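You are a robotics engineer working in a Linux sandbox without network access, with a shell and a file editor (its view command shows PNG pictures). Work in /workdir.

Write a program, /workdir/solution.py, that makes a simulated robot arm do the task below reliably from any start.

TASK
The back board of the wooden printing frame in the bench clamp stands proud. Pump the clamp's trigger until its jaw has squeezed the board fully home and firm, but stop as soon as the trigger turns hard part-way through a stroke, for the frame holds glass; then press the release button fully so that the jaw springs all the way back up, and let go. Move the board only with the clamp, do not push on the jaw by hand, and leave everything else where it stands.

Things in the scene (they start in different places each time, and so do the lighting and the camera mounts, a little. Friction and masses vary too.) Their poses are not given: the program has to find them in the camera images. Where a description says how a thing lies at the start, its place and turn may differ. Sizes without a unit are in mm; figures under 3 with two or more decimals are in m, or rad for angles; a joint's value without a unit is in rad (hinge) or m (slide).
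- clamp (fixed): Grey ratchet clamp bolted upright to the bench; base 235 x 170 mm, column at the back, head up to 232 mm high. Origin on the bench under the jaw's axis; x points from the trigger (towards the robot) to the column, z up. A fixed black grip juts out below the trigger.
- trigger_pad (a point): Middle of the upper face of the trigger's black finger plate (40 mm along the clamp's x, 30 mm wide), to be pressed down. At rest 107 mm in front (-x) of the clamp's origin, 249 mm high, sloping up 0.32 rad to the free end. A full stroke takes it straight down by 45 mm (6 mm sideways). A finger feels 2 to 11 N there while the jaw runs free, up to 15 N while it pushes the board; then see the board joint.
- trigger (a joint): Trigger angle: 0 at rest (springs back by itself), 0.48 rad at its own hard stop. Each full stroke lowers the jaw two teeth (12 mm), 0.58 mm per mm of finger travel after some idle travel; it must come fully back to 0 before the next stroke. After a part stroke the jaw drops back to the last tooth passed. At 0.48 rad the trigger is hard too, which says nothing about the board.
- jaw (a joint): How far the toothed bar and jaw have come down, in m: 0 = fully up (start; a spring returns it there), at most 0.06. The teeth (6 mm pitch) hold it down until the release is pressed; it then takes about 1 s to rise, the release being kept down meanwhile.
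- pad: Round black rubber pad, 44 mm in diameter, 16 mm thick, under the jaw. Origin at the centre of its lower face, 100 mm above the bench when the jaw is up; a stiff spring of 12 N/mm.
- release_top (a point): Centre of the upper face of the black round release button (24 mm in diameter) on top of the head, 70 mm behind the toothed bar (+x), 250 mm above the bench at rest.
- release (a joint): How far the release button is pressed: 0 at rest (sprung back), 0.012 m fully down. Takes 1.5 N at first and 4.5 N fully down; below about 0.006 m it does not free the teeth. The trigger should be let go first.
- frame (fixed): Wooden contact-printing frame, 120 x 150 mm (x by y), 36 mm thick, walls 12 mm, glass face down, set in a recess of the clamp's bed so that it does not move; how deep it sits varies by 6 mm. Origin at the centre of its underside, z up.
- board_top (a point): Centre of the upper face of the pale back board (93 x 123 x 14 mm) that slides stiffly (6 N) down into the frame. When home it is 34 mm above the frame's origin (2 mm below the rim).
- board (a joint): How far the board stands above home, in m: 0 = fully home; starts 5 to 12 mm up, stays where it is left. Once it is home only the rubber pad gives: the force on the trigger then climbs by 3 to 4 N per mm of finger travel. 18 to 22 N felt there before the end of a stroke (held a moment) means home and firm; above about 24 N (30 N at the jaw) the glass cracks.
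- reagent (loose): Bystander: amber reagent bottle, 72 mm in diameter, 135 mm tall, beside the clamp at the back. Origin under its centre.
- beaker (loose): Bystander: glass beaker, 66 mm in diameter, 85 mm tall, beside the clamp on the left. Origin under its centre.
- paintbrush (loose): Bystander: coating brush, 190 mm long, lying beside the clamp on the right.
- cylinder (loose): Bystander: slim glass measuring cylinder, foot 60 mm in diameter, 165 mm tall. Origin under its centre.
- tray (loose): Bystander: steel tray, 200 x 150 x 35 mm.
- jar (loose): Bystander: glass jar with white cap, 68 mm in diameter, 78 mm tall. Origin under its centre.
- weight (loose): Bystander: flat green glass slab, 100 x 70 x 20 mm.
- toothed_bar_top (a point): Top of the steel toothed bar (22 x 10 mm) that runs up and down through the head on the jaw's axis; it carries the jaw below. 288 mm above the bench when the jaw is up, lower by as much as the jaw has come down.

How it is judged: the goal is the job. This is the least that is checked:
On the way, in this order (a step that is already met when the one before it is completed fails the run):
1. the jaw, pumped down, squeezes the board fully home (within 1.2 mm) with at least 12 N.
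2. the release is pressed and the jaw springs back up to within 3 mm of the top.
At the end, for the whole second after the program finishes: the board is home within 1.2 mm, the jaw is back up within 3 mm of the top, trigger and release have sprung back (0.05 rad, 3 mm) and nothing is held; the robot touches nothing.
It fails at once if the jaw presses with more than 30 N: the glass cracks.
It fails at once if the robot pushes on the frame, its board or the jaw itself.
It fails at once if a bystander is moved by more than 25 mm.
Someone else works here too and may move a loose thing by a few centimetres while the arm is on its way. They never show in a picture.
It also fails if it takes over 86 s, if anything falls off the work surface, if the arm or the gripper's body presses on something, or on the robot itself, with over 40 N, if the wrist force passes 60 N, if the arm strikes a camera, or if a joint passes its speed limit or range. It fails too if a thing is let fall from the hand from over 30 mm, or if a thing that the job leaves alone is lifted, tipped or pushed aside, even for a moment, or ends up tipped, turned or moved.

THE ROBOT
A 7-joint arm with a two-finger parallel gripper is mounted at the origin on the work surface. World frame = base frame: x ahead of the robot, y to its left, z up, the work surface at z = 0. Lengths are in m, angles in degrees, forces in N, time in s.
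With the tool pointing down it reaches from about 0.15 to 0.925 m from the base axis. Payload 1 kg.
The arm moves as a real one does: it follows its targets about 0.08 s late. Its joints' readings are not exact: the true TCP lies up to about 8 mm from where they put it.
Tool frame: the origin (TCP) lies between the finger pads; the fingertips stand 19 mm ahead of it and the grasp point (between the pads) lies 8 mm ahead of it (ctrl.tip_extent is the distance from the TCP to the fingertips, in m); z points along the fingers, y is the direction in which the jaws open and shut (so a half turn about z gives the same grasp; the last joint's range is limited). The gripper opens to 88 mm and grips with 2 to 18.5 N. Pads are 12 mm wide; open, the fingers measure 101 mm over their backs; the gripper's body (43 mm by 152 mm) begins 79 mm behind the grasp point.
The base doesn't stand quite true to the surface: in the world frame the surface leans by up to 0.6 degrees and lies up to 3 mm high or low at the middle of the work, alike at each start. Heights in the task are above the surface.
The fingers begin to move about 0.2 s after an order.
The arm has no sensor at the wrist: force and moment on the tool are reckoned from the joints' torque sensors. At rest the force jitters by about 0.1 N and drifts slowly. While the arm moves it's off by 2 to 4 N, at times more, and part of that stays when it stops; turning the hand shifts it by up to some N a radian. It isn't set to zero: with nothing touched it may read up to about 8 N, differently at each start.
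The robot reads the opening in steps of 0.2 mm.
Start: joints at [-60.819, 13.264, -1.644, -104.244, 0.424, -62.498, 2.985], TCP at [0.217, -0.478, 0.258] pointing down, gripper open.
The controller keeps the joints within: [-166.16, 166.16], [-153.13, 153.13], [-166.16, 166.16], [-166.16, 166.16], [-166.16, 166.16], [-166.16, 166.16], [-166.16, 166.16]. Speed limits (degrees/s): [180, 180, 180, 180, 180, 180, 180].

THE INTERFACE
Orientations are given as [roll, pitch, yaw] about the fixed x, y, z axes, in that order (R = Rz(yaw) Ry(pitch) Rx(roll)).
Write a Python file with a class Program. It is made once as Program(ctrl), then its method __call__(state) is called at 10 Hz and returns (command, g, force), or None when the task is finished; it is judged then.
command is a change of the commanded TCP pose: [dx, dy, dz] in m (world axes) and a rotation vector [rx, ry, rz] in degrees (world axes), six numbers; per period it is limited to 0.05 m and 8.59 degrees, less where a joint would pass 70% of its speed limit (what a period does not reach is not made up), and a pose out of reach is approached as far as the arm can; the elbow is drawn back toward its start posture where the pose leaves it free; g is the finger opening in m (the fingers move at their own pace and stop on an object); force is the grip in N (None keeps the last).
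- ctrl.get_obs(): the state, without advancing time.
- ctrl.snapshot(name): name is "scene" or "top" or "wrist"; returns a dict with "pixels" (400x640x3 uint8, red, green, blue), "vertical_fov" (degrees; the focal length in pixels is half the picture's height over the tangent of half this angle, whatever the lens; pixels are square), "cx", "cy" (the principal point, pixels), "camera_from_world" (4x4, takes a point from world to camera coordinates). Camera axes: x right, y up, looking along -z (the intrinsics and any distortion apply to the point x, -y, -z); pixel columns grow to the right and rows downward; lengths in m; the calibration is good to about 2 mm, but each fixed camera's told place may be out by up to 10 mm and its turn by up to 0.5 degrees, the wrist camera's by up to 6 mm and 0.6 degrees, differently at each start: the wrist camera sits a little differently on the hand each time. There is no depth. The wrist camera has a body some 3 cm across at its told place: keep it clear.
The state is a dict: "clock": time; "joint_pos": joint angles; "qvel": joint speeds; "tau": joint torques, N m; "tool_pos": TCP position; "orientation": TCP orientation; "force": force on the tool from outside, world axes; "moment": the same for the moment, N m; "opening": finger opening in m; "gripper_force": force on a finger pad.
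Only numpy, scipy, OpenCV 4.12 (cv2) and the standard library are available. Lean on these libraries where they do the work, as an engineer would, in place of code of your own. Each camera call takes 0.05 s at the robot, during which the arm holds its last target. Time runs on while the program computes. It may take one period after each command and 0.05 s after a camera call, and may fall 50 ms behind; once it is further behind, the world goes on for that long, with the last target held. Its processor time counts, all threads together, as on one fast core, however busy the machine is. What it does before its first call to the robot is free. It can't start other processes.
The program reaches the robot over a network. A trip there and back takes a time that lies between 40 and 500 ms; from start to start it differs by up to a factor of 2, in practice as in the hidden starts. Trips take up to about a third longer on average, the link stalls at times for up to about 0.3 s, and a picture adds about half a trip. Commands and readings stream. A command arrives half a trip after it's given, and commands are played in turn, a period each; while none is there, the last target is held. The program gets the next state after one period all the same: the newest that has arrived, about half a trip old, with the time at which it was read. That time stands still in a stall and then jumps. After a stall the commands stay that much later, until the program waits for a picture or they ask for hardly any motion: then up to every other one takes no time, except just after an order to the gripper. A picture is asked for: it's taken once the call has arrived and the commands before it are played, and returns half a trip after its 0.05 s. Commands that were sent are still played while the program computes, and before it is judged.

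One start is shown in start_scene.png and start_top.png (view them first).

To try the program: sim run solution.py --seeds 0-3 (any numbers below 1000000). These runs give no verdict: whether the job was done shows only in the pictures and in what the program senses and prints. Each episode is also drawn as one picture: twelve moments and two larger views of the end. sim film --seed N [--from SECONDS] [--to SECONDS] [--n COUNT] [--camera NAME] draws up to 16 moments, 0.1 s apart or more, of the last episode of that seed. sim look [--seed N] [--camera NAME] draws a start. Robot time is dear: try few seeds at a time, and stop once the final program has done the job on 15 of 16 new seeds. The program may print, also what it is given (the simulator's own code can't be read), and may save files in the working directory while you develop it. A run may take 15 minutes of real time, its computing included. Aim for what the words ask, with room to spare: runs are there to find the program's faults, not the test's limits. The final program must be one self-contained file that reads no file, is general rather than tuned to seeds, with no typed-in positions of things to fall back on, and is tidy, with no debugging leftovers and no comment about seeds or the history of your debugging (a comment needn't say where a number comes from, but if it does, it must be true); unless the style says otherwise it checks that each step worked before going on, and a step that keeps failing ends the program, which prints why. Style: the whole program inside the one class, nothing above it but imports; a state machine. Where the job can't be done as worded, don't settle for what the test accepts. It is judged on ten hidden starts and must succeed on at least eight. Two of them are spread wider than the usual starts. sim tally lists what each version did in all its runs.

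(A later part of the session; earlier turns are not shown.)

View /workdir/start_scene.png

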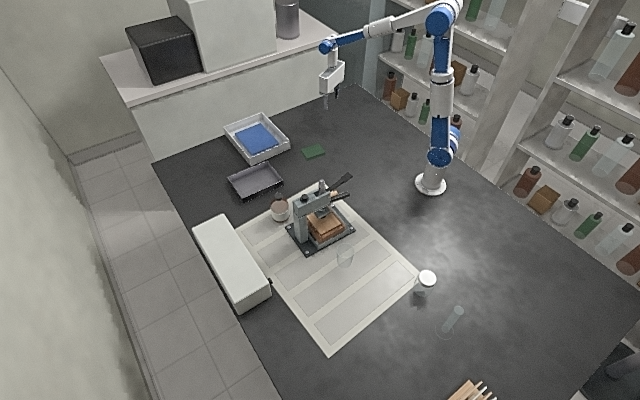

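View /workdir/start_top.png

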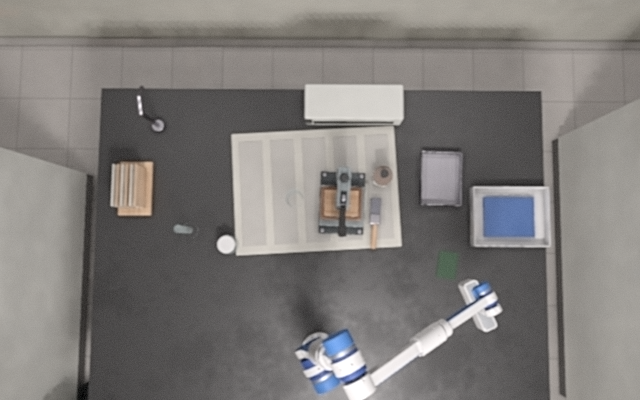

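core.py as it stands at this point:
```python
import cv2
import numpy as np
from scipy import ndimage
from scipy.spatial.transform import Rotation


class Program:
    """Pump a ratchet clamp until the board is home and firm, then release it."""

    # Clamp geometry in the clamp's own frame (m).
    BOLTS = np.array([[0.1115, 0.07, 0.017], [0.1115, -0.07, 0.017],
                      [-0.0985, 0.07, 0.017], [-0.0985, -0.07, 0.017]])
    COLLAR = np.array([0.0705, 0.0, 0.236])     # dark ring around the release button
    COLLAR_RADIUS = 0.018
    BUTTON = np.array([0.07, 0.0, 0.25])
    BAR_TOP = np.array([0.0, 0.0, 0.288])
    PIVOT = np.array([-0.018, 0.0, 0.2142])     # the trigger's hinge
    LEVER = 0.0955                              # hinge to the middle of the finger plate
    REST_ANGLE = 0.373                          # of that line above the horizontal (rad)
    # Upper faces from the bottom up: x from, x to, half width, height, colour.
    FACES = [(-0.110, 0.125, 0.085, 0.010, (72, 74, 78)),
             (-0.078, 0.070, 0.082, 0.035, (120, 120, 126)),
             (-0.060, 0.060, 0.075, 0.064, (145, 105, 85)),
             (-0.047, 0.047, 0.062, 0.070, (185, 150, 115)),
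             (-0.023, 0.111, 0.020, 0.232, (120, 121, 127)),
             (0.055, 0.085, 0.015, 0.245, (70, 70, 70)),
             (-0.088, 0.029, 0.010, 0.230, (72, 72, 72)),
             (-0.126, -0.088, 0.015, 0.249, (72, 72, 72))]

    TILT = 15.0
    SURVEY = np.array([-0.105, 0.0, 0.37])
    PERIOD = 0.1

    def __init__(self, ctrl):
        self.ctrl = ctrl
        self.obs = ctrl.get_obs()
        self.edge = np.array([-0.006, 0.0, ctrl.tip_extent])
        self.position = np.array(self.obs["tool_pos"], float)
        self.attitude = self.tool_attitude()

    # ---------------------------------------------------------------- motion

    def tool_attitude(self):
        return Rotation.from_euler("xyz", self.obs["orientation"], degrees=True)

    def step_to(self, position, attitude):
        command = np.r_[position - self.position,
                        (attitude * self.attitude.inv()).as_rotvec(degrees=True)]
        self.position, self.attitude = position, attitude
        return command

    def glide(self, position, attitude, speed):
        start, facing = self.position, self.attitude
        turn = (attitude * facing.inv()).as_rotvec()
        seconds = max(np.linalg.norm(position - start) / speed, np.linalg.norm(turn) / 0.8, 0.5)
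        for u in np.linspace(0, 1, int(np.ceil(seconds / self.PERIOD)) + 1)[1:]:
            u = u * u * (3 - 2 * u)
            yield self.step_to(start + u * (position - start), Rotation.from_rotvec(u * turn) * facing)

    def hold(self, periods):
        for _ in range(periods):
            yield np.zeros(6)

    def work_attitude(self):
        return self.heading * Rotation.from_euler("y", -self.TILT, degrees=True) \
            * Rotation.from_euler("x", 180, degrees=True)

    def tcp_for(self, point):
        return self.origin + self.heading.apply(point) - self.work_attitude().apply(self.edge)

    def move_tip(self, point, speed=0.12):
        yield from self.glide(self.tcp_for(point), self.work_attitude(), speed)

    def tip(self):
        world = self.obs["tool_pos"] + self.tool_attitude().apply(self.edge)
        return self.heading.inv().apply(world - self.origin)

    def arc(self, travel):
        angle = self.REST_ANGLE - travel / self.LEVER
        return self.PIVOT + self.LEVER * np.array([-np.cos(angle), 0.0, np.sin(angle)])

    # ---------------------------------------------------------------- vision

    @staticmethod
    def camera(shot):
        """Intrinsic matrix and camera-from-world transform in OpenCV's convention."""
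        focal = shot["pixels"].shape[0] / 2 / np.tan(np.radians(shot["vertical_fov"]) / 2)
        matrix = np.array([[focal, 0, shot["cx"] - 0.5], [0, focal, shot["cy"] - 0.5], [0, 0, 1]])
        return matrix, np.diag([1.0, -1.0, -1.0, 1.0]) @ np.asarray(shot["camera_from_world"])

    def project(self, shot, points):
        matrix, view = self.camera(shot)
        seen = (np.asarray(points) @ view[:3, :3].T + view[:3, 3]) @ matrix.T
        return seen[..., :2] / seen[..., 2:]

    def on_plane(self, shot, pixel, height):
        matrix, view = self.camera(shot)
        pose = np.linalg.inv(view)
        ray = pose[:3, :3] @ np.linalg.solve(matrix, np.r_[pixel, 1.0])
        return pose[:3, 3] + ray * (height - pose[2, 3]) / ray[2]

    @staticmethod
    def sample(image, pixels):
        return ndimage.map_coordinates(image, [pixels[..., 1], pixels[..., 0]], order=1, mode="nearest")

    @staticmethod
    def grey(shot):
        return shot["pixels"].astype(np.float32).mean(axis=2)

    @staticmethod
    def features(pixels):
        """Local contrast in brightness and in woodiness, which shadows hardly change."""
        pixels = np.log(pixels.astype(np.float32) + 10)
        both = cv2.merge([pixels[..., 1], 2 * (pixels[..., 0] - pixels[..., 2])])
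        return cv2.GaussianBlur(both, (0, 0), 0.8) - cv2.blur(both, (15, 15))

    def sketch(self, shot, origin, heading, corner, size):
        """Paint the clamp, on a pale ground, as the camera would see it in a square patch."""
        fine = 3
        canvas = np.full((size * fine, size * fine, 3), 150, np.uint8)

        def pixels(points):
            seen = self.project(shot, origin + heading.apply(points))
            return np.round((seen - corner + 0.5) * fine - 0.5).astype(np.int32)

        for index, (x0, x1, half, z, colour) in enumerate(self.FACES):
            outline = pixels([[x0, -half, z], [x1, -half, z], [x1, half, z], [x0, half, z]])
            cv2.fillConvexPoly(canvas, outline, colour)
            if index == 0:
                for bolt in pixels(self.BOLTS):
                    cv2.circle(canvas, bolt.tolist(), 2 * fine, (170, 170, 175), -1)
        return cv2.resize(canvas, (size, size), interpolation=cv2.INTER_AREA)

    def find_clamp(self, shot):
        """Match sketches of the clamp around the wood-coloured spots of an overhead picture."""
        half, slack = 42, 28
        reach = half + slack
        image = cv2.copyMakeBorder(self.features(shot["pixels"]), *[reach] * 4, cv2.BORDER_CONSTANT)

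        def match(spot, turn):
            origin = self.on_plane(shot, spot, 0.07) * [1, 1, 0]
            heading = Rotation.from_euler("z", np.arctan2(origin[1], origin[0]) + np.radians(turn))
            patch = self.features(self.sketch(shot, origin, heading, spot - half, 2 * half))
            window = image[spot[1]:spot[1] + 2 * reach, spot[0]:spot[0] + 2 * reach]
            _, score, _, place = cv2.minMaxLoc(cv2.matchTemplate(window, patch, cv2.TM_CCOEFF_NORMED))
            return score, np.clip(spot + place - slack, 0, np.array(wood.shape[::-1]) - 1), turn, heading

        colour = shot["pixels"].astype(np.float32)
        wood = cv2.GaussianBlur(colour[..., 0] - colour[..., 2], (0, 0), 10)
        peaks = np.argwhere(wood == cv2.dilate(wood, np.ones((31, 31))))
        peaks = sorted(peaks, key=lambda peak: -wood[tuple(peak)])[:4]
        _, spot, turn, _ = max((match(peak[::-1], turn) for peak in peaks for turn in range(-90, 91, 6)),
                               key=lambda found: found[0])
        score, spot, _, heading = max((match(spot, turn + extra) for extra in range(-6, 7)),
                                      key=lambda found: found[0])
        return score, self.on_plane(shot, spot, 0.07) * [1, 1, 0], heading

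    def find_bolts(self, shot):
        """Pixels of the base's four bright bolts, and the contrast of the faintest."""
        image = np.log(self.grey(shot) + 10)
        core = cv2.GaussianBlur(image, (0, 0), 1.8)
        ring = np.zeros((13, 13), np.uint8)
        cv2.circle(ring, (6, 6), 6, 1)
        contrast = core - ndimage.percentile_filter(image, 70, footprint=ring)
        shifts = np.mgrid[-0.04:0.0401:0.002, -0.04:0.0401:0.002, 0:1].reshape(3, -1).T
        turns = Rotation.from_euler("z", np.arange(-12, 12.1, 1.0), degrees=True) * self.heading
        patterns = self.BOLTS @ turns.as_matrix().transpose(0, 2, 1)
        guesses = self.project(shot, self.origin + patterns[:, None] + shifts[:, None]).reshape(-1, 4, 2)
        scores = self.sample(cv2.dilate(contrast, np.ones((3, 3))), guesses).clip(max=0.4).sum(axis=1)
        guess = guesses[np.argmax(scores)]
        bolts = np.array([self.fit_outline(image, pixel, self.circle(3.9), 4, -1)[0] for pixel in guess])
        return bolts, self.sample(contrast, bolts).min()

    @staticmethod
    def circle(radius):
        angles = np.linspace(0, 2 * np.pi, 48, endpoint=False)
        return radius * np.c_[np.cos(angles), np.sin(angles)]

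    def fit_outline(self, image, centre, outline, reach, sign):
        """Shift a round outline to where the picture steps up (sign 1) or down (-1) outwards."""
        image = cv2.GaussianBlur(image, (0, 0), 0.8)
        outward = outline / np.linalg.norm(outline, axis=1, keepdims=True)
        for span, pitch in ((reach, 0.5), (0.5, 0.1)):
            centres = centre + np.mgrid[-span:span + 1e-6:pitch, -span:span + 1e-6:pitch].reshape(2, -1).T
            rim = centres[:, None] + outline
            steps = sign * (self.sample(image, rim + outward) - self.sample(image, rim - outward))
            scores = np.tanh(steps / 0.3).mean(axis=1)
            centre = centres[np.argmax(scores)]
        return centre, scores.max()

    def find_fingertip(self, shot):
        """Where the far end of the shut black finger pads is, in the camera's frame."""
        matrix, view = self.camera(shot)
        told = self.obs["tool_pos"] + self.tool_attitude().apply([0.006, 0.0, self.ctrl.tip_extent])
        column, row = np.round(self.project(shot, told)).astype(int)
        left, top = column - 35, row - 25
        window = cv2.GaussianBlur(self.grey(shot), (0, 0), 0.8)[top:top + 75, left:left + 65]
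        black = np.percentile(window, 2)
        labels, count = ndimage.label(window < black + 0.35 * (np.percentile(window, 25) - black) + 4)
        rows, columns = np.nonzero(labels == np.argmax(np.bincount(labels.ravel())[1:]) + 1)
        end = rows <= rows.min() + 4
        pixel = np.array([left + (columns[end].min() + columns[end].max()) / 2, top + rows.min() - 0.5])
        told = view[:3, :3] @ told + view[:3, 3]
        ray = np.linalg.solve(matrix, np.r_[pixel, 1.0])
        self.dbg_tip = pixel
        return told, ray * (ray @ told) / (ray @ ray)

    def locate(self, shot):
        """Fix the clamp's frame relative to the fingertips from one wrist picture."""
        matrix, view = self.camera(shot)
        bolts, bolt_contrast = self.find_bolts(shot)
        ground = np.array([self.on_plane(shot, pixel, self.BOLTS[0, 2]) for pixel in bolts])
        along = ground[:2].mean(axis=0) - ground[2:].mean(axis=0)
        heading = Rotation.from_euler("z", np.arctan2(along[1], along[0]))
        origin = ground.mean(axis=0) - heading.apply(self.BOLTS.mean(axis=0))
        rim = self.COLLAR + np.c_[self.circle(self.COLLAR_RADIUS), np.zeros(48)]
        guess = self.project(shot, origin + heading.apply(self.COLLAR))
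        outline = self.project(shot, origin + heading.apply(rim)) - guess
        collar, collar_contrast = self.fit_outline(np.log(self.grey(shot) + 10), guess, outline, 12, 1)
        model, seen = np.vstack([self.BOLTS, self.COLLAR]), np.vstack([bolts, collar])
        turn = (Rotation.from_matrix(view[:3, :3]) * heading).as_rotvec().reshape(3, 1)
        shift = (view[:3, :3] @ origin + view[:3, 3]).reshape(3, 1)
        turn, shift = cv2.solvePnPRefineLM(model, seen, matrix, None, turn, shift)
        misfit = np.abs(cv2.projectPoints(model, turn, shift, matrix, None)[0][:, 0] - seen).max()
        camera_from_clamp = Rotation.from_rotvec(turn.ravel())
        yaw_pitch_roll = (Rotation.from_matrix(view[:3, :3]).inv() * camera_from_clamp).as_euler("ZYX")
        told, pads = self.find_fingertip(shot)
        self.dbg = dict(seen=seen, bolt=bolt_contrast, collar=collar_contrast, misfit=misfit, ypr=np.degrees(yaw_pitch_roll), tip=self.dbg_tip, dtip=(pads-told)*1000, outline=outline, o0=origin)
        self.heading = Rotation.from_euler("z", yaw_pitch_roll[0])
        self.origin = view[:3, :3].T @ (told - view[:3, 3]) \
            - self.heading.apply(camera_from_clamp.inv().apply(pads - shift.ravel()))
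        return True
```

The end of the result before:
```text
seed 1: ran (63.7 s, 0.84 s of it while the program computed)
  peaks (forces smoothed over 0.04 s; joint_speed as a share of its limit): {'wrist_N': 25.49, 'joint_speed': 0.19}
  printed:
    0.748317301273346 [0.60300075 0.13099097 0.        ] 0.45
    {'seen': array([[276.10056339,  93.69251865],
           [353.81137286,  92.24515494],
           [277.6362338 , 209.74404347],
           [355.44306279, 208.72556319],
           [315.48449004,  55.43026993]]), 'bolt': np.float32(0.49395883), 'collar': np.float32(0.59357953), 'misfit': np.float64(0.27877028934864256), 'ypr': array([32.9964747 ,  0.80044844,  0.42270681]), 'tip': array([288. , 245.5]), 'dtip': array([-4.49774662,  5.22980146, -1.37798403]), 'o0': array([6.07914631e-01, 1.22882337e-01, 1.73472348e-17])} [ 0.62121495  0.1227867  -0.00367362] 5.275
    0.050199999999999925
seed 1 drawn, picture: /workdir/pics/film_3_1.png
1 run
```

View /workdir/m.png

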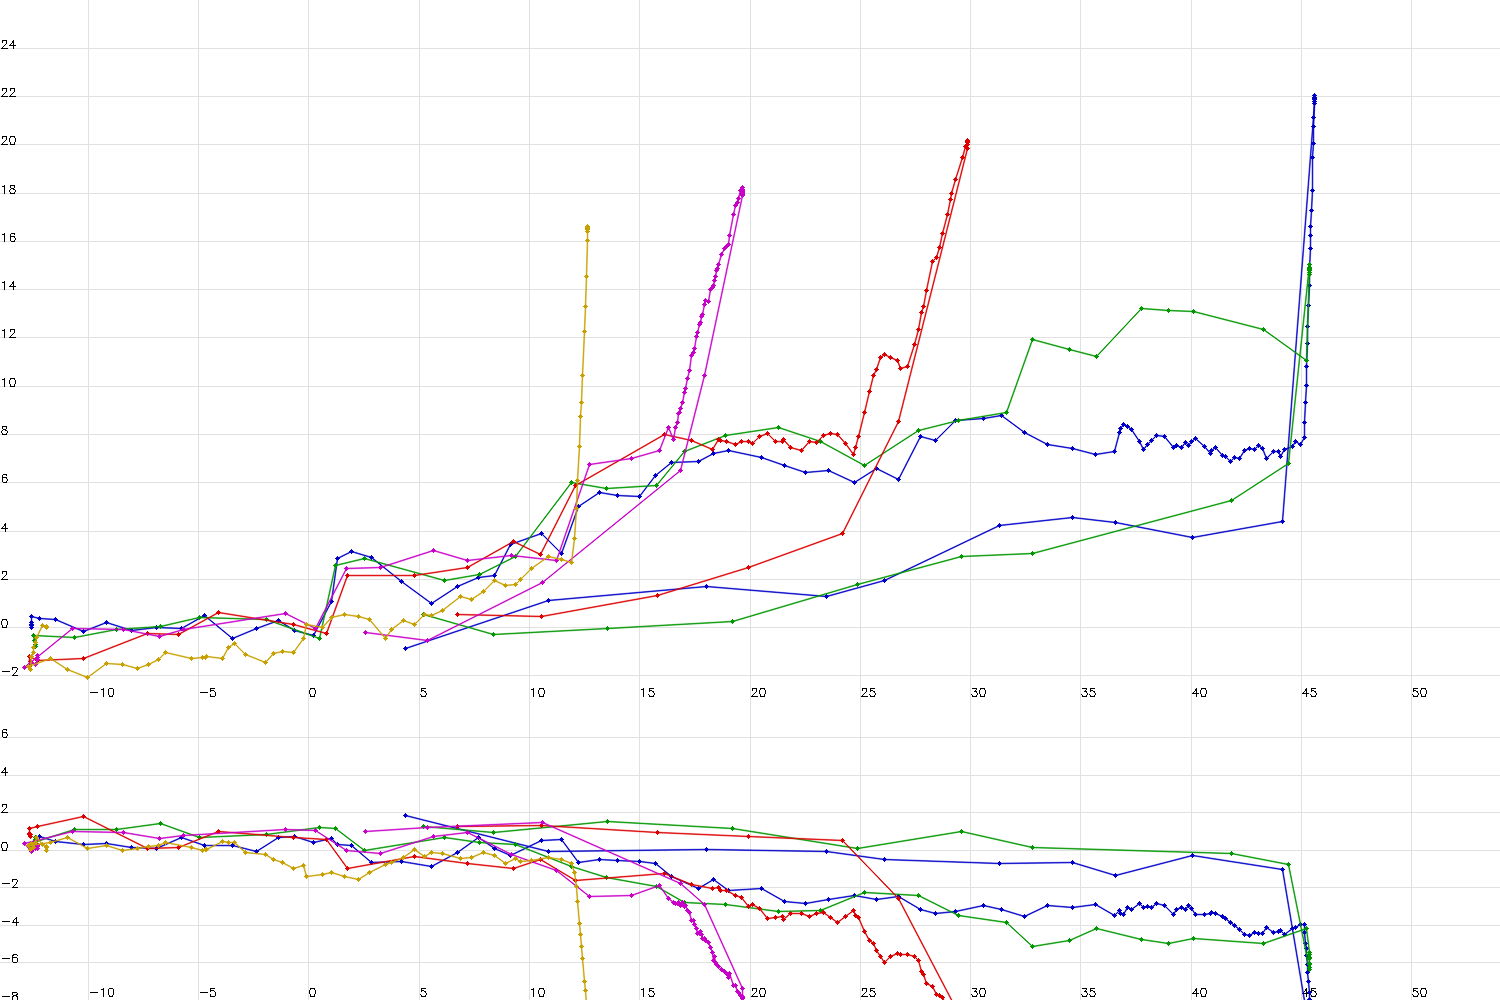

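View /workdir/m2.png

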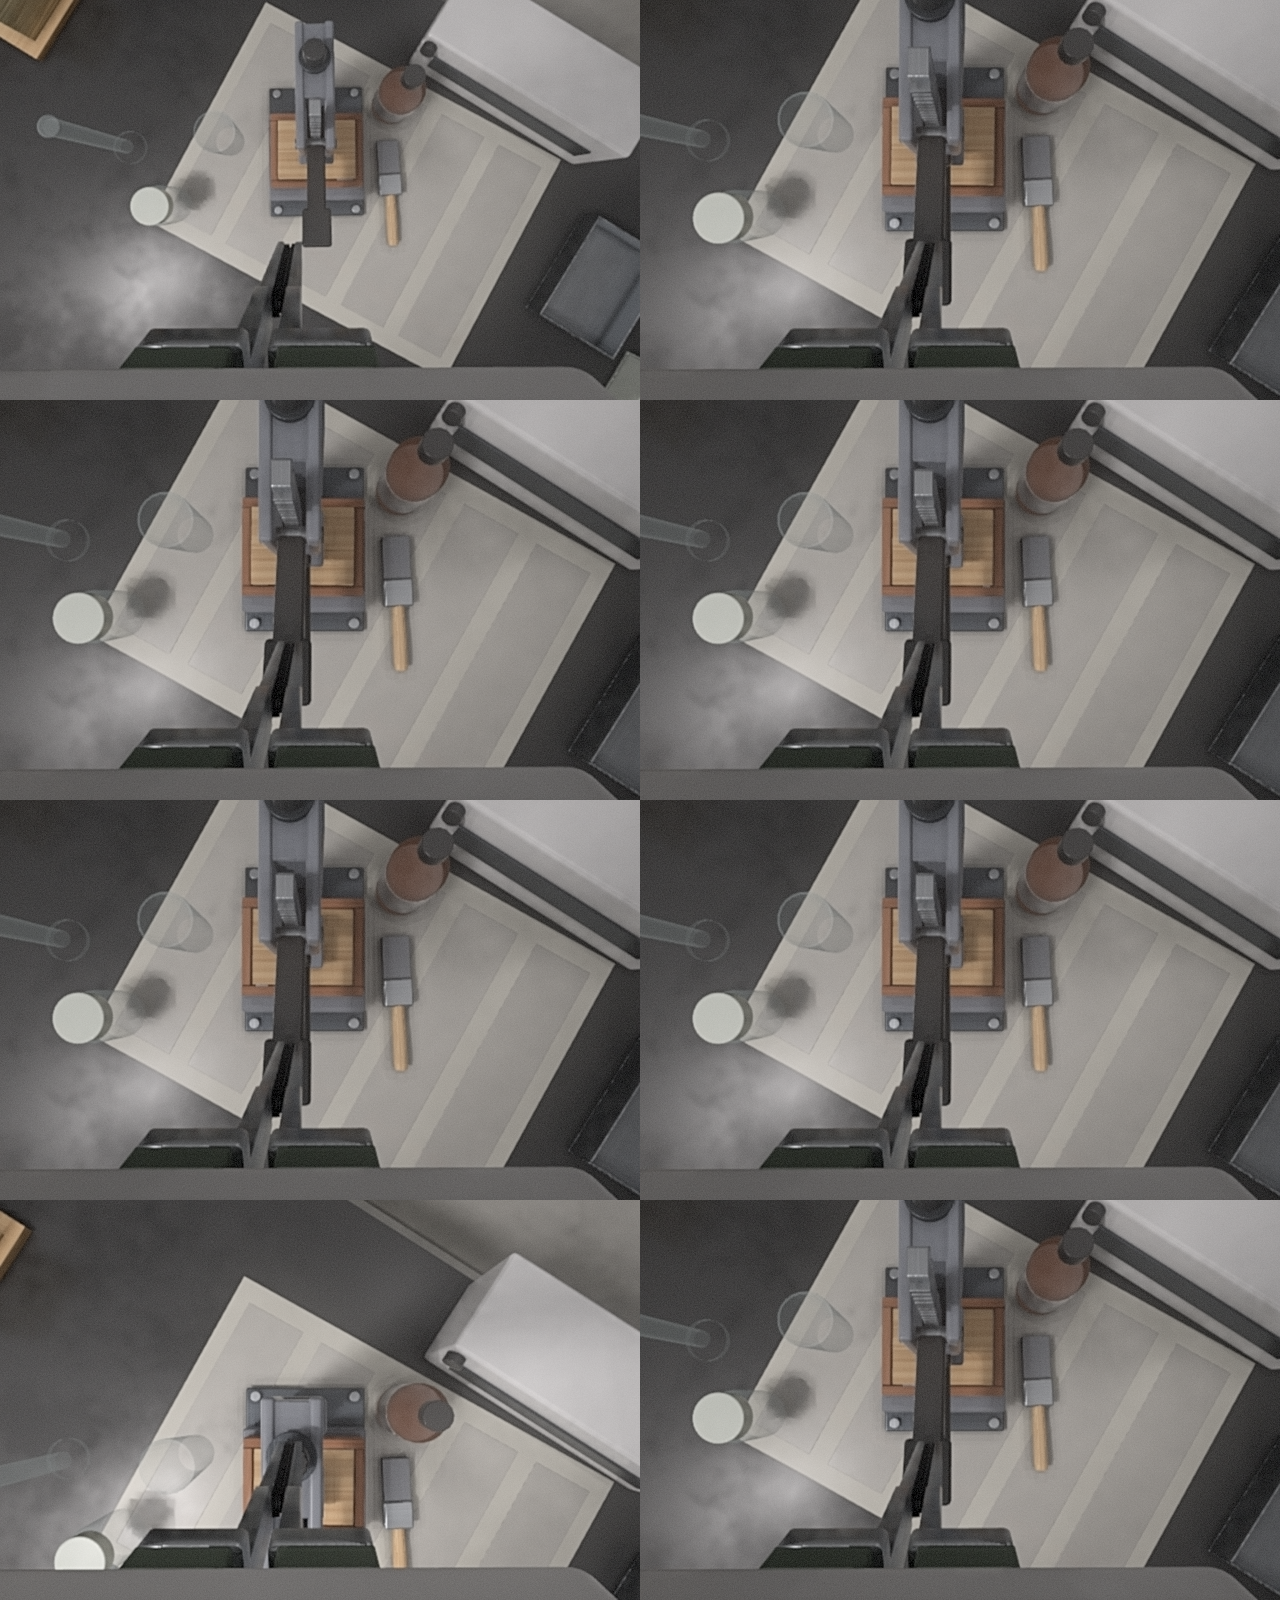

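```bash
cd /workdir; cat > solution.py <<'E'
import cv2
import numpy as np
from scipy import ndimage
from scipy.spatial.transform import Rotation


class Program:
    """Pump a ratchet clamp until the board is home and firm, then release it.

    The shut fingers serve as one pressing finger. Each state is a generator that yields one
    command per period and returns the name of the next state:

        find -> survey -> first_stroke -> stroke (repeated) -> release -> verify -> leave

    Lengths are in m, forces in N. Points are in the clamp's frame unless said otherwise.
    """

    # The clamp's shape.
    BOLTS = np.array([[0.1115, 0.07, 0.017], [0.1115, -0.07, 0.017],
                      [-0.0985, 0.07, 0.017], [-0.0985, -0.07, 0.017]])
    COLLAR = np.array([0.0705, 0.0, 0.236])     # dark ring around the release button
    COLLAR_RADIUS = 0.018
    BUTTON = np.array([0.07, 0.0, 0.25])
    BUTTON_TRAVEL = 0.012
    BAR_TOP = np.array([0.0, 0.0, 0.288])
    # Upper faces in painting order: x from, x to, half width, height, colour.
    FACES = [(-0.110, 0.125, 0.085, 0.010, (72, 74, 78)),        # base
             (-0.078, 0.070, 0.082, 0.035, (120, 120, 126)),     # bed
             (-0.060, 0.060, 0.075, 0.064, (145, 105, 85)),      # frame
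             (-0.047, 0.047, 0.062, 0.070, (185, 150, 115)),     # board
             (-0.023, 0.111, 0.020, 0.232, (120, 121, 127)),     # head
             (0.055, 0.085, 0.015, 0.245, (70, 70, 70)),         # release button
             (-0.088, 0.029, 0.010, 0.230, (72, 72, 72)),        # trigger
             (-0.126, -0.088, 0.015, 0.249, (72, 72, 72))]       # finger plate

    # The trigger. Its travel is the arc that the middle of the finger plate has gone from rest.
    PIVOT = np.array([-0.018, 0.0, 0.2142])
    LEVER = 0.0955
    REST_ANGLE = 0.373                          # of the lever above the horizontal, rad
    FULL_TRAVEL = 0.48 * LEVER
    TRAVEL_PER_STROKE = 0.012 / 0.58            # the travel that two teeth are worth
    MAX_STROKES = 5

    # Pressing.
    FIRM = 20.0
    PAD_GIVE = 0.00025                          # finger travel per N once the board is home
    ARM_GIVE = 0.00012                          # the arm's own give per N, taken on the stiff side
    HOVER = 0.014                               # clearance from which a press begins
    DOUBT = 0.006                               # allowance for error in heights found by camera
    TILT = 15.0                                 # degrees; keeps the same fingertip edge on the plate

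    # Places for the fingertip: one per attempt at the survey, and the height for crossing the bar.
    VIEWPOINTS = np.array([[-0.105, 0.015, 0.37], [-0.12, 0.03, 0.40], [-0.09, 0.0, 0.39]])
    CROSSING = 0.315

    PERIOD = 0.1
    GRIP = 18.5
    TIME_LIMIT = 86.0

    def __init__(self, ctrl):
        self.ctrl = ctrl
        self.obs = ctrl.get_obs()
        self.edge = np.array([-0.006, 0.0, ctrl.tip_extent])    # pressing edge, in the tool frame
        self.position = self.attitude = None                    # commanded TCP pose, world frame
        self.adopt_measured_pose()
        self.origin = self.heading = None       # the clamp's frame, for placing the fingertip
        self.world_from_clamp = None            # the same, for reading wrist pictures
        self.now = 0.0                          # the clock, running on through stalls of the link
        self.trips = []                         # round-trip times of the link
        self.zero = np.zeros(3)                 # force reading with nothing touched
        self.stop = None                        # travel at the trigger's own hard stop
        self.sag = 0.0                          # how far per N the arm stays behind its command
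        self.bar_up = None                      # look of the toothed bar's top with the jaw up
        self.strokes = 0
        self.releases = 0
        self.states = {"find": self.find, "survey": self.survey, "first_stroke": self.first_stroke,
                       "stroke": self.stroke, "release": self.release, "verify": self.verify,
                       "leave": self.leave}
        self.state = "find"
        self.running = self.states[self.state]()

    def __call__(self, state):
        self.obs = state
        self.now = max(state["clock"], self.now + self.PERIOD)
        while self.state != "end":
            try:
                return next(self.running), 0.0, self.GRIP
            except StopIteration as finished:
                self.state = finished.value
                if self.state != "end":
                    self.running = self.states[self.state]()
        return None

    # ------------------------------------------------------------------ states

    def find(self):
        """Find the clamp roughly from overhead, and lift the hand above the clamp's height."""
        for _ in range(3):
            score, self.origin, self.heading = self.find_clamp(self.ctrl.snapshot("top"))
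            if score > 0.35:
                lifted = np.r_[self.position[:2], self.VIEWPOINTS[0, 2]]
                yield from self.glide(lifted, self.attitude, 0.2)
                return "survey"
        print("Stopped: the overhead camera does not show the clamp.")
        return "end"

    def survey(self):
        """Locate the clamp exactly with the wrist camera, then wait above the trigger."""
        for viewpoint in self.VIEWPOINTS:
            yield from self.move_tip(viewpoint, 0.25)
            shot = yield from self.look()
            self.adopt_measured_pose()
            if self.obs["opening"] < 0.003 and self.locate(shot):
                yield from self.move_tip(self.on_trigger(-self.HOVER), 0.12)
                self.bar_up = self.bar_patches((yield from self.look()), np.zeros((1, 3)))[0]
                return "first_stroke"
        print("Stopped: the wrist camera does not show the clamp and the shut fingers clearly.")
        return "end"

    def first_stroke(self):
        """The board is beyond the first stroke's reach, so this one finds the trigger's own stop."""
        outcome, travel, force, command = yield from self.press(
            self.on_trigger, self.trigger_reading, clear=self.FULL_TRAVEL - self.DOUBT,
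            end=self.FULL_TRAVEL + self.DOUBT, firm=self.FIRM, give=1.5 * self.ARM_GIVE, dwell=0.3)
        yield from self.let_trigger_go(command)
        if outcome != "hard" or travel < self.FULL_TRAVEL - self.DOUBT:
            print(f"Stopped: the trigger's stop was not found ({force:.1f} N at {travel * 1e3:.1f} mm).")
            return "leave"
        self.stop, self.sag, self.strokes = travel, (command - travel) / force, 1
        return "stroke"

    def stroke(self):
        """One stroke: quick as far as the jaw has been before, then by feel."""
        outcome, travel, force, command = yield from self.press(
            self.on_trigger, self.trigger_reading, clear=self.stop - self.TRAVEL_PER_STROKE - 0.002,
            end=self.stop - 0.001, firm=self.FIRM, give=self.PAD_GIVE + self.ARM_GIVE, dwell=0.8)
        yield from self.let_trigger_go(command)
        self.strokes += 1
        if outcome == "hard":
            print(f"Home and firm in stroke {self.strokes}: {force:.1f} N held at "
                  f"{travel * 1e3:.1f} of {self.stop * 1e3:.1f} mm.")
            return "release"
        if outcome != "through" or force < 3.0:
            print(f"Stopped: stroke {self.strokes} went wrong ({force:.1f} N at {travel * 1e3:.1f} mm).")
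            return "leave"
        if self.strokes == self.MAX_STROKES:
            print("Stopped: the jaw is at the end of its travel and the trigger has not turned hard.")
            return "leave"
        return "stroke"

    def release(self):
        """Press the button down to its stop and keep it there while the jaw rises."""
        self.releases += 1
        yield from self.cross_to(self.on_button(-self.HOVER))
        outcome, depth, force, _ = yield from self.press(
            self.on_button, self.button_reading, clear=self.BUTTON_TRAVEL - 0.003,
            end=self.BUTTON_TRAVEL + self.DOUBT, firm=11.0, give=2.5 * self.ARM_GIVE, dwell=1.2)
        yield from self.cross_to(self.on_trigger(-self.HOVER))
        if outcome == "hard" and depth > self.BUTTON_TRAVEL - self.DOUBT:
            return "verify"
        return self.release_again(f"the button did not bottom out ({force:.1f} N at {depth * 1e3:.1f} mm)")

    def verify(self):
        """See that the toothed bar stands as high as it did at the start."""
        drop, likeness = self.jaw_drop((yield from self.look()))
        if drop < 0.003 and likeness > 0.6:
            print("Done: the jaw is back up.")
            return "leave"
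        return self.release_again("the jaw is not seen back at the top")

    def release_again(self, reason):
        if self.releases < 3 and self.now < self.TIME_LIMIT - 20:
            print(f"Pressing the release again: {reason}.")
            return "release"
        print(f"Stopped: {reason}.")
        return "leave"

    def leave(self):
        """Rise clear of the trigger."""
        yield from self.glide(self.position + [0, 0, 0.05], self.attitude, 0.1)
        return "end"

    # ------------------------------------------------------------------ pressing

    def press(self, path, reading, clear, end, firm, give, dwell):
        """Press along `path` from the hover until it turns hard or has got to `end`.

        Nothing hard is expected before `clear`. Beyond it the command leads the last one that
        the readings already show by no more than would raise the force to `firm` against a
        spring of this `give`, so the link's delay cannot carry the force far past `firm`.

        Returns "hard" (about `firm`, held for `dwell` seconds), "through" or "stuck", with
        the measured travel, the force and the commanded travel.
        """
        delay = np.mean(self.trips) + 0.5       # the link, a stall of it, and the arm's lag
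        command = -self.HOVER
        sent = [(-np.inf, command)]
        untouched, forces = [], []
        last_soft = self.obs["clock"]
        deadline = self.now + 25
        self.zero = np.array(self.obs["force"])
        while True:
            clock = self.obs["clock"]
            travel, force = reading()
            if 0.001 - self.HOVER < travel < -self.DOUBT and command < end:
                # The force's offset depends on the motion, so it is taken on the way down.
                untouched.append(self.obs["force"])
                self.zero = np.mean(untouched, axis=0)
            forces = forces[-2:] + [force]
            force = float(np.median(forces))
            if abs(force - firm) > 1.5:
                last_soft = clock
            if travel >= end:
                return "through", travel, force, command
            if clock - last_soft >= dwell:
                return "hard", travel, force, command
            if self.now > deadline:
                return "stuck", travel, force, command

            shown = next(value for time, value in reversed(sent) if time <= clock - delay)
            margin = firm - max(forces)
            if force > firm + 1.5:
                command = min(command, shown + (firm - force) * self.ARM_GIVE)
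            elif command < clear and margin > 3.0:
                command = min(command + (0.01 if command < -0.004 else 0.025) * self.PERIOD, clear)
            elif margin > 0.4:
                lead = margin * give
                furthest = min(shown + lead, end + 0.0015 + self.sag * force)
                command = max(command, min(command + 1.3 * lead / delay * self.PERIOD, furthest))
            sent.append((self.now, command))
            yield self.step_to(self.tcp_for(path(command)), self.attitude)

    def let_trigger_go(self, travel):
        """Follow the trigger back up, and on until the finger is clear of it."""
        for u in self.ramp((travel + self.HOVER) / 0.05):
            point = self.on_trigger(travel - u * (travel + self.HOVER))
            yield self.step_to(self.tcp_for(point), self.attitude)
        while self.trigger_reading()[0] > 0.002 - self.HOVER and self.now < self.TIME_LIMIT:
            yield np.zeros(6)

    def on_trigger(self, travel):
        angle = self.REST_ANGLE - travel / self.LEVER
        return self.PIVOT + self.LEVER * np.array([-np.cos(angle), 0.0, np.sin(angle)])

    def on_button(self, depth):
        return self.BUTTON - [0.0, 0.0, depth]

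    def trigger_reading(self):
        """The finger's travel about the trigger's hinge, and the force square to the lever."""
        x, _, z = self.tip() - self.PIVOT
        angle = np.arctan2(z, -x)
        return (self.REST_ANGLE - angle) * self.LEVER, self.force() @ [np.sin(angle), 0.0, np.cos(angle)]

    def button_reading(self):
        return self.BUTTON[2] - self.tip()[2], self.force()[2]

    def tip(self):
        world = self.obs["tool_pos"] + self.measured_attitude().apply(self.edge)
        return self.heading.inv().apply(world - self.origin)

    def force(self):
        return self.heading.inv().apply(self.obs["force"] - self.zero)

    # ------------------------------------------------------------------ motion

    def measured_attitude(self):
        return Rotation.from_euler("xyz", self.obs["orientation"], degrees=True)

    def adopt_measured_pose(self):
        """With the arm at rest and free, count further commands from where it really is."""
        self.position, self.attitude = np.array(self.obs["tool_pos"]), self.measured_attitude()

    def work_attitude(self):
        return self.heading * Rotation.from_euler("xy", [180, -self.TILT], degrees=True)

    def tcp_for(self, point):
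        return self.origin + self.heading.apply(point) - self.work_attitude().apply(self.edge)

    def step_to(self, position, attitude):
        turn = (attitude * self.attitude.inv()).as_rotvec(degrees=True)
        command = np.r_[position - self.position, turn]
        self.position, self.attitude = position, attitude
        return command

    def ramp(self, seconds):
        """Shares of a move, one per period, that start and end gently."""
        u = np.linspace(0, 1, int(np.ceil(max(seconds, 0.5) / self.PERIOD)) + 1)[1:]
        return u * u * (3 - 2 * u)

    def glide(self, position, attitude, speed):
        start, facing = self.position, self.attitude
        turn = (attitude * facing.inv()).as_rotvec()
        for u in self.ramp(max(np.linalg.norm(position - start) / speed, np.linalg.norm(turn) / 0.8)):
            yield self.step_to(start + u * (position - start), Rotation.from_rotvec(u * turn) * facing)

    def move_tip(self, point, speed):
        yield from self.glide(self.tcp_for(point), self.work_attitude(), speed)

    def cross_to(self, point):
        """Carry the fingertip up, over the toothed bar and down to `point`."""
        here = self.heading.inv().apply(self.position + self.attitude.apply(self.edge) - self.origin)
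        yield from self.move_tip(np.r_[here[:2], self.CROSSING], 0.1)
        yield from self.move_tip(np.r_[point[:2], self.CROSSING], 0.15)
        yield from self.move_tip(point, 0.08)

    # ------------------------------------------------------------------ cameras

    def look(self):
        """Let the arm settle and take a wrist picture; the wait for it also times the link."""
        for _ in range(4):
            yield np.zeros(6)
        asked = self.obs["clock"]
        shot = self.ctrl.snapshot("wrist")
        self.obs = self.ctrl.get_obs()
        self.now = max(self.now, self.obs["clock"])
        self.trips.append((self.obs["clock"] - asked) / 1.5)
        return shot

    @staticmethod
    def camera(shot):
        """Intrinsic matrix and camera-from-world transform in OpenCV's convention."""
        focal = shot["pixels"].shape[0] / 2 / np.tan(np.radians(shot["vertical_fov"]) / 2)
        matrix = np.array([[focal, 0, shot["cx"] - 0.5], [0, focal, shot["cy"] - 0.5], [0, 0, 1]])
        return matrix, np.diag([1.0, -1.0, -1.0, 1.0]) @ np.asarray(shot["camera_from_world"])

    def project(self, shot, world_points):
        matrix, view = self.camera(shot)
        seen = (world_points @ view[:3, :3].T + view[:3, 3]) @ matrix.T
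        return seen[..., :2] / seen[..., 2:]

    def on_plane(self, shot, pixel, height):
        """The world point at this height that a pixel shows."""
        matrix, view = self.camera(shot)
        pose = np.linalg.inv(view)
        ray = pose[:3, :3] @ np.linalg.solve(matrix, np.r_[pixel, 1.0])
        return pose[:3, 3] + ray * (height - pose[2, 3]) / ray[2]

    @staticmethod
    def sample(image, pixels):
        return ndimage.map_coordinates(image, [pixels[..., 1], pixels[..., 0]], order=1, mode="nearest")

    @staticmethod
    def brightness(shot):
        """Smoothed log brightness: its differences are contrasts, whatever the light."""
        return cv2.GaussianBlur(np.log(shot["pixels"].astype(np.float32).mean(axis=2) + 10), (0, 0), 0.8)

    # ------------------------------------------------------------------ overhead picture

    @staticmethod
    def features(pixels):
        """Local contrast in brightness and in redness, which shadows hardly change."""
        pixels = np.log(pixels.astype(np.float32) + 10)
        both = cv2.merge([pixels[..., 1], 2 * (pixels[..., 0] - pixels[..., 2])])
        return cv2.GaussianBlur(both, (0, 0), 0.8) - cv2.blur(both, (15, 15))

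    def sketch(self, shot, origin, heading, corner, size):
        """Paint the clamp, on a pale ground, as the camera would see it in a square patch."""
        fine = 3
        canvas = np.full((size * fine, size * fine, 3), 150, np.uint8)

        def pixels(points):
            seen = self.project(shot, origin + heading.apply(points))
            return np.round((seen - corner + 0.5) * fine - 0.5).astype(np.int32)

        for index, (x0, x1, half, z, colour) in enumerate(self.FACES):
            outline = pixels([[x0, -half, z], [x1, -half, z], [x1, half, z], [x0, half, z]])
            cv2.fillConvexPoly(canvas, outline, colour)
            if index == 0:
                for bolt in pixels(self.BOLTS):
                    cv2.circle(canvas, bolt.tolist(), 2 * fine, (170, 170, 175), -1)
        return cv2.resize(canvas, (size, size), interpolation=cv2.INTER_AREA)

    def find_clamp(self, shot):
        """Match sketches of the clamp around wood-coloured spots; returns score, origin, heading."""
        half, slack, board_height = 42, 28, self.FACES[3][3]
        reach = half + slack
        image = cv2.copyMakeBorder(self.features(shot["pixels"]), *[reach] * 4, cv2.BORDER_CONSTANT)
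        colour = shot["pixels"].astype(np.float32)
        wood = cv2.GaussianBlur(colour[..., 0] - colour[..., 2], (0, 0), 10)

        def below(spot):
            return self.on_plane(shot, spot, board_height) * [1, 1, 0]

        def match(spot, turn):
            origin = below(spot)
            heading = Rotation.from_euler("z", np.arctan2(origin[1], origin[0]) + np.radians(turn))
            patch = self.features(self.sketch(shot, origin, heading, spot - half, 2 * half))
            window = image[spot[1]:spot[1] + 2 * reach, spot[0]:spot[0] + 2 * reach]
            _, score, _, place = cv2.minMaxLoc(cv2.matchTemplate(window, patch, cv2.TM_CCOEFF_NORMED))
            return score, np.clip(spot + place - slack, 0, np.array(wood.shape[::-1]) - 1), turn, heading

        peaks = np.argwhere(wood == cv2.dilate(wood, np.ones((31, 31))))
        peaks = sorted(peaks, key=lambda peak: -wood[tuple(peak)])[:4]
        _, spot, turn, _ = max((match(peak[::-1], turn) for peak in peaks for turn in range(-90, 91, 6)),
                               key=lambda found: found[0])
        score, spot, _, heading = max((match(spot, turn + extra) for extra in range(-6, 7)),
                                      key=lambda found: found[0])
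        return score, below(spot), heading

    # ------------------------------------------------------------------ wrist pictures

    def locate(self, shot):
        """Fix the clamp's frame from its bolts and collar; returns whether the fit is sound.

        The fingertips are found in the same picture, so that the errors of the camera's mount
        and of the joints' readings drop out.
        """
        matrix, view = self.camera(shot)
        image = self.brightness(shot)
        bolts, bolt_contrast = self.find_bolts(shot, image)
        ground = np.array([self.on_plane(shot, pixel, self.BOLTS[0, 2]) for pixel in bolts])
        along = ground[:2].mean(axis=0) - ground[2:].mean(axis=0)
        heading = Rotation.from_euler("z", np.arctan2(along[1], along[0]))
        origin = ground.mean(axis=0) - heading.apply(self.BOLTS.mean(axis=0))

        rim = self.COLLAR + np.pad(self.circle(self.COLLAR_RADIUS), ((0, 0), (0, 1)))
        guess = self.project(shot, origin + heading.apply(self.COLLAR))
        outline = self.project(shot, origin + heading.apply(rim)) - guess
        collar, collar_contrast = self.fit_outline(image, guess, outline, 12)

        model, seen = np.vstack([self.BOLTS, self.COLLAR]), np.vstack([bolts, collar])
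        turn = (Rotation.from_matrix(view[:3, :3]) * heading).as_rotvec().reshape(3, 1)
        shift = (view[:3, :3] @ origin + view[:3, 3]).reshape(3, 1)
        turn, shift = cv2.solvePnPRefineLM(model, seen, matrix, None, turn, shift)
        misfit = np.abs(cv2.projectPoints(model, turn, shift, matrix, None)[0][:, 0] - seen).max()
        camera_from_clamp = np.vstack([np.hstack([cv2.Rodrigues(turn)[0], shift]), [0, 0, 0, 1]])
        world_from_clamp = np.linalg.solve(view, camera_from_clamp)
        yaw, *lean = Rotation.from_matrix(world_from_clamp[:3, :3]).as_euler("ZYX")

        told = self.obs["tool_pos"] + self.measured_attitude().apply(self.edge * [-1, 1, 1])
        shown = self.find_fingertips(shot, image, told)
        if (min(bolt_contrast, collar_contrast) < 0.12 or misfit > 1.0
                or np.abs(lean).max() > np.radians(3) or np.linalg.norm(shown - told) > 0.013):
            return False
        self.world_from_clamp = world_from_clamp
        self.heading = Rotation.from_euler("z", yaw)
        self.origin = told - self.heading.apply(np.linalg.solve(world_from_clamp, np.r_[shown, 1.0])[:3])
        return True

    def find_bolts(self, shot, image):
        """Pixels of the base's four bright bolts, and the contrast of the faintest."""
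        ring = cv2.circle(np.zeros((13, 13), np.uint8), (6, 6), 6, 1)
        contrast = cv2.GaussianBlur(image, (0, 0), 1.6) - ndimage.percentile_filter(image, 70, footprint=ring)
        shifts = np.mgrid[-0.04:0.0401:0.002, -0.04:0.0401:0.002, 0:1].reshape(3, -1).T
        turns = Rotation.from_euler("z", np.arange(-10.0, 11.0)[:, None], degrees=True) * self.heading
        patterns = self.BOLTS @ turns.as_matrix().transpose(0, 2, 1)
        guesses = self.project(shot, self.origin + patterns[:, None] + shifts[:, None]).reshape(-1, 4, 2)
        scores = self.sample(cv2.dilate(contrast, np.ones((3, 3))), guesses).clip(max=0.4).sum(axis=1)
        bolts = np.array([self.fit_outline(-image, pixel, self.circle(3.9), 4)[0]
                          for pixel in guesses[np.argmax(scores)]])
        return bolts, self.sample(contrast, bolts).min()

    @staticmethod
    def circle(radius):
        angles = np.linspace(0, 2 * np.pi, 48, endpoint=False)
        return radius * np.c_[np.cos(angles), np.sin(angles)]

    def fit_outline(self, image, centre, outline, reach):
        """Shift a round outline onto the rim of a dark spot; returns its centre and contrast."""
        outward = outline / np.linalg.norm(outline, axis=1, keepdims=True)
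        for span, pitch in ((reach, 0.5), (0.5, 0.1)):
            steps = slice(-span, span + pitch / 2, pitch)
            centres = centre + np.mgrid[steps, steps].reshape(2, -1).T
            rim = centres[:, None] + outline
            rise = self.sample(image, rim + outward) - self.sample(image, rim - outward)
            scores = np.tanh(rise / 0.3).mean(axis=1)
            centre = centres[np.argmax(scores)]
        return centre, scores.max()

    def find_fingertips(self, shot, image, told):
        """The world point nearest to `told` on the sight line to the end of the black finger pads."""
        left, top = np.round(self.project(shot, told)).astype(int) - [35, 25]
        window = image[top:top + 75, left:left + 65]
        black, grey = np.percentile(window, [2, 25])
        labels, _ = ndimage.label(window <= (black + grey) / 2)
        rows, columns = np.nonzero(labels == np.argmax(np.bincount(labels.ravel())[1:]) + 1)
        end = columns[rows <= rows.min() + 4]
        pixel = [left + (end.min() + end.max()) / 2, top + rows.min() - 0.5]
        point = self.on_plane(shot, pixel, told[2])
        ray = self.on_plane(shot, pixel, 0.0) - point
        return point + ray * (ray @ (told - point)) / (ray @ ray)

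    def bar_patches(self, shot, shifts):
        """For each shift of the toothed bar, the crosswise edges seen on and around its top."""
        grid = np.moveaxis(np.mgrid[-0.016:0.0161:0.0005, -0.006:0.0061:0.001, 0:1][..., 0], 0, -1)
        points = self.BAR_TOP + grid + shifts[:, None, None]
        world = points @ self.world_from_clamp[:3, :3].T + self.world_from_clamp[:3, 3]
        patches = self.sample(self.brightness(shot), self.project(shot, world))
        edges = (patches[:, 3:] - patches[:, :-3]).reshape(len(shifts), -1)
        return edges / np.linalg.norm(edges, axis=1, keepdims=True)

    def jaw_drop(self, shot):
        """How far the toothed bar stands lower than at the start, and how well it matches there."""
        shifts = np.mgrid[0:1, -0.001:0.0011:0.001, -0.06:0.0021:0.0005].reshape(3, -1).T
        likeness = self.bar_patches(shot, shifts) @ self.bar_up
        return -shifts[np.argmax(likeness), 2], likeness.max()
E
cat > mk.py <<'E'
s=open('solution.py').read()
s+='''

Base=Program
class Program(Base):
    def __init__(s,c):
        s.L=[]; s.P=[]; s.info=[]
        class W:
            tip_extent=c.tip_extent
            get_obs=staticmethod(c.get_obs)
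            @staticmethod
            def snapshot(n):
                sh=c.snapshot(n); s.P.append((n,sh,c.get_obs(),s.state,s.origin,s.heading)); return sh
        super().__init__(W)
    def press(s,*a,**k):
        s.k=getattr(s,'k',0)+1; s.rd=a[1]
        r=yield from super().press(*a,**k)
        s.rd=None
        print(' press',s.state,r[0],'%.1f mm %.1f N cmd %.1f'%(r[1]*1e3,r[2],r[3]*1e3),'F',s.force().round(1),'zero',s.zero.round(1),'t %.1f'%s.now); return r
    def jaw_drop(s,sh):
        r=super().jaw_drop(sh); print(' jaw',np.round(r,4)); return r
    def __call__(s,st):
        r=super().__call__(st)
        if s.origin is not None: s.L.append((s.state,getattr(s,'k',0),st['clock'],s.trigger_reading(),s.button_reading(),s.tip(),s.force(),s.position.copy(),st,getattr(s,'rd',None) is not None))
        if r is None or st['clock']>85:
            import pickle,time
            print(' trips',np.round(s.trips,2),'sag',round(s.sag*1e3,3),'origin',s.origin.round(3),'yaw',s.heading.as_rotvec(degrees=True)[2].round(1))
            pickle.dump((s.P,s.L,s.world_from_clamp),open('d/r_%d.pkl'%time.time_ns(),'wb'))
        return r
'''
open('dev.py','w').write(s)
E
python3 mk.py; sim run dev.py --seeds 0,2-3
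```

```text
seed 0: ran (54.48 s, 1.32 s of it while the program computed)
  peaks (forces smoothed over 0.04 s; joint_speed as a share of its limit): {'wrist_N': 23.03, 'joint_speed': 0.19}
  printed:
     press first_stroke hard 46.5 mm 19.1 N cmd 49.5 F [-10.1  -3.3  18. ] zero [-1.1  3.3 -7.1] t 17.0
     press stroke through 45.8 mm 11.3 N cmd 48.9 F [-6.4 -3.8 10.7] zero [-1.3  3.5 -7.2] t 27.8
     press stroke hard 32.7 mm 19.4 N cmd 36.8 F [-10.9  -6.   19.8] zero [-1.   3.4 -7.1] t 38.2
    Home and firm in stroke 3: 19.4 N held at 32.7 of 46.5 mm.
     press release hard 12.3 mm 11.4 N cmd 14.3 F [-7.1 -2.4 11.5] zero [-1.3  3.5 -6.7] t 48.7
     jaw [5.000e-04 9.539e-01]
    Done: the jaw is back up.
     trips [0.32 0.31 0.42] sag 0.157 origin [ 0.647 -0.094 -0.003] yaw -29.8
seed 2: ran (52.49 s, 1.24 s of it while the program computed)
  peaks (forces smoothed over 0.04 s; joint_speed as a share of its limit): {'wrist_N': 22.59, 'joint_speed': 0.23}
  printed:
     press first_stroke hard 43.1 mm 18.6 N cmd 46.4 F [-3.9 -4.2 18.3] zero [-0.4 -1.1 -4.7] t 15.3
     press stroke through 42.2 mm 12.2 N cmd 45.4 F [ 0.1 -4.3 12.3] zero [-0.  -0.9 -4.5] t 26.1
     press stroke hard 33.8 mm 19.8 N cmd 38.1 F [-6.1 -8.1 19.9] zero [ 0.7 -1.3 -4.3] t 38.1
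    Home and firm in stroke 3: 19.8 N held at 33.8 of 43.1 mm.
     press release hard 8.7 mm 10.4 N cmd 10.0 F [-6.  -1.9 10.5] zero [-0.5 -1.3 -4.4] t 46.6
     jaw [5.000e-04 8.594e-01]
    Done: the jaw is back up.
     trips [0.44 0.33 0.39] sag 0.177 origin [ 0.541 -0.159 -0.006] yaw -50.9
seed 3: ran (54.49 s, 1.26 s of it while the program computed)
  peaks (forces smoothed over 0.04 s; joint_speed as a share of its limit): {'wrist_N': 22.56, 'joint_speed': 0.19}
  printed:
     press first_stroke hard 46.6 mm 19.5 N cmd 48.6 F [-11.3   0.7  18.4] zero [0.8 0.  0.1] t 16.2
     press stroke through 45.7 mm 11.5 N cmd 48.3 F [-7.9 -3.3 10.5] zero [1.2 0.6 0.1] t 27.7
     press stroke hard 34.0 mm 18.9 N cmd 36.9 F [-12.3  -2.1  19. ] zero [ 1.  -0.1  0.4] t 37.5
    Home and firm in stroke 3: 18.9 N held at 34.0 of 46.6 mm.
     press release hard 13.0 mm 11.1 N cmd 14.8 F [-6.6  0.  11.2] zero [0.7 0.5 0.1] t 48.6
     jaw [-0.      0.9639]
    Done: the jaw is back up.
     trips [0.4  0.36 0.46] sag 0.103 origin [ 0.57  -0.067 -0.002] yaw -12.7
seed 0 drawn, picture: /workdir/pics/film_6_0.png
seed 2 drawn, picture: /workdir/pics/film_6_2.png
seed 3 drawn, picture: /workdir/pics/film_6_3.png
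3 run
```

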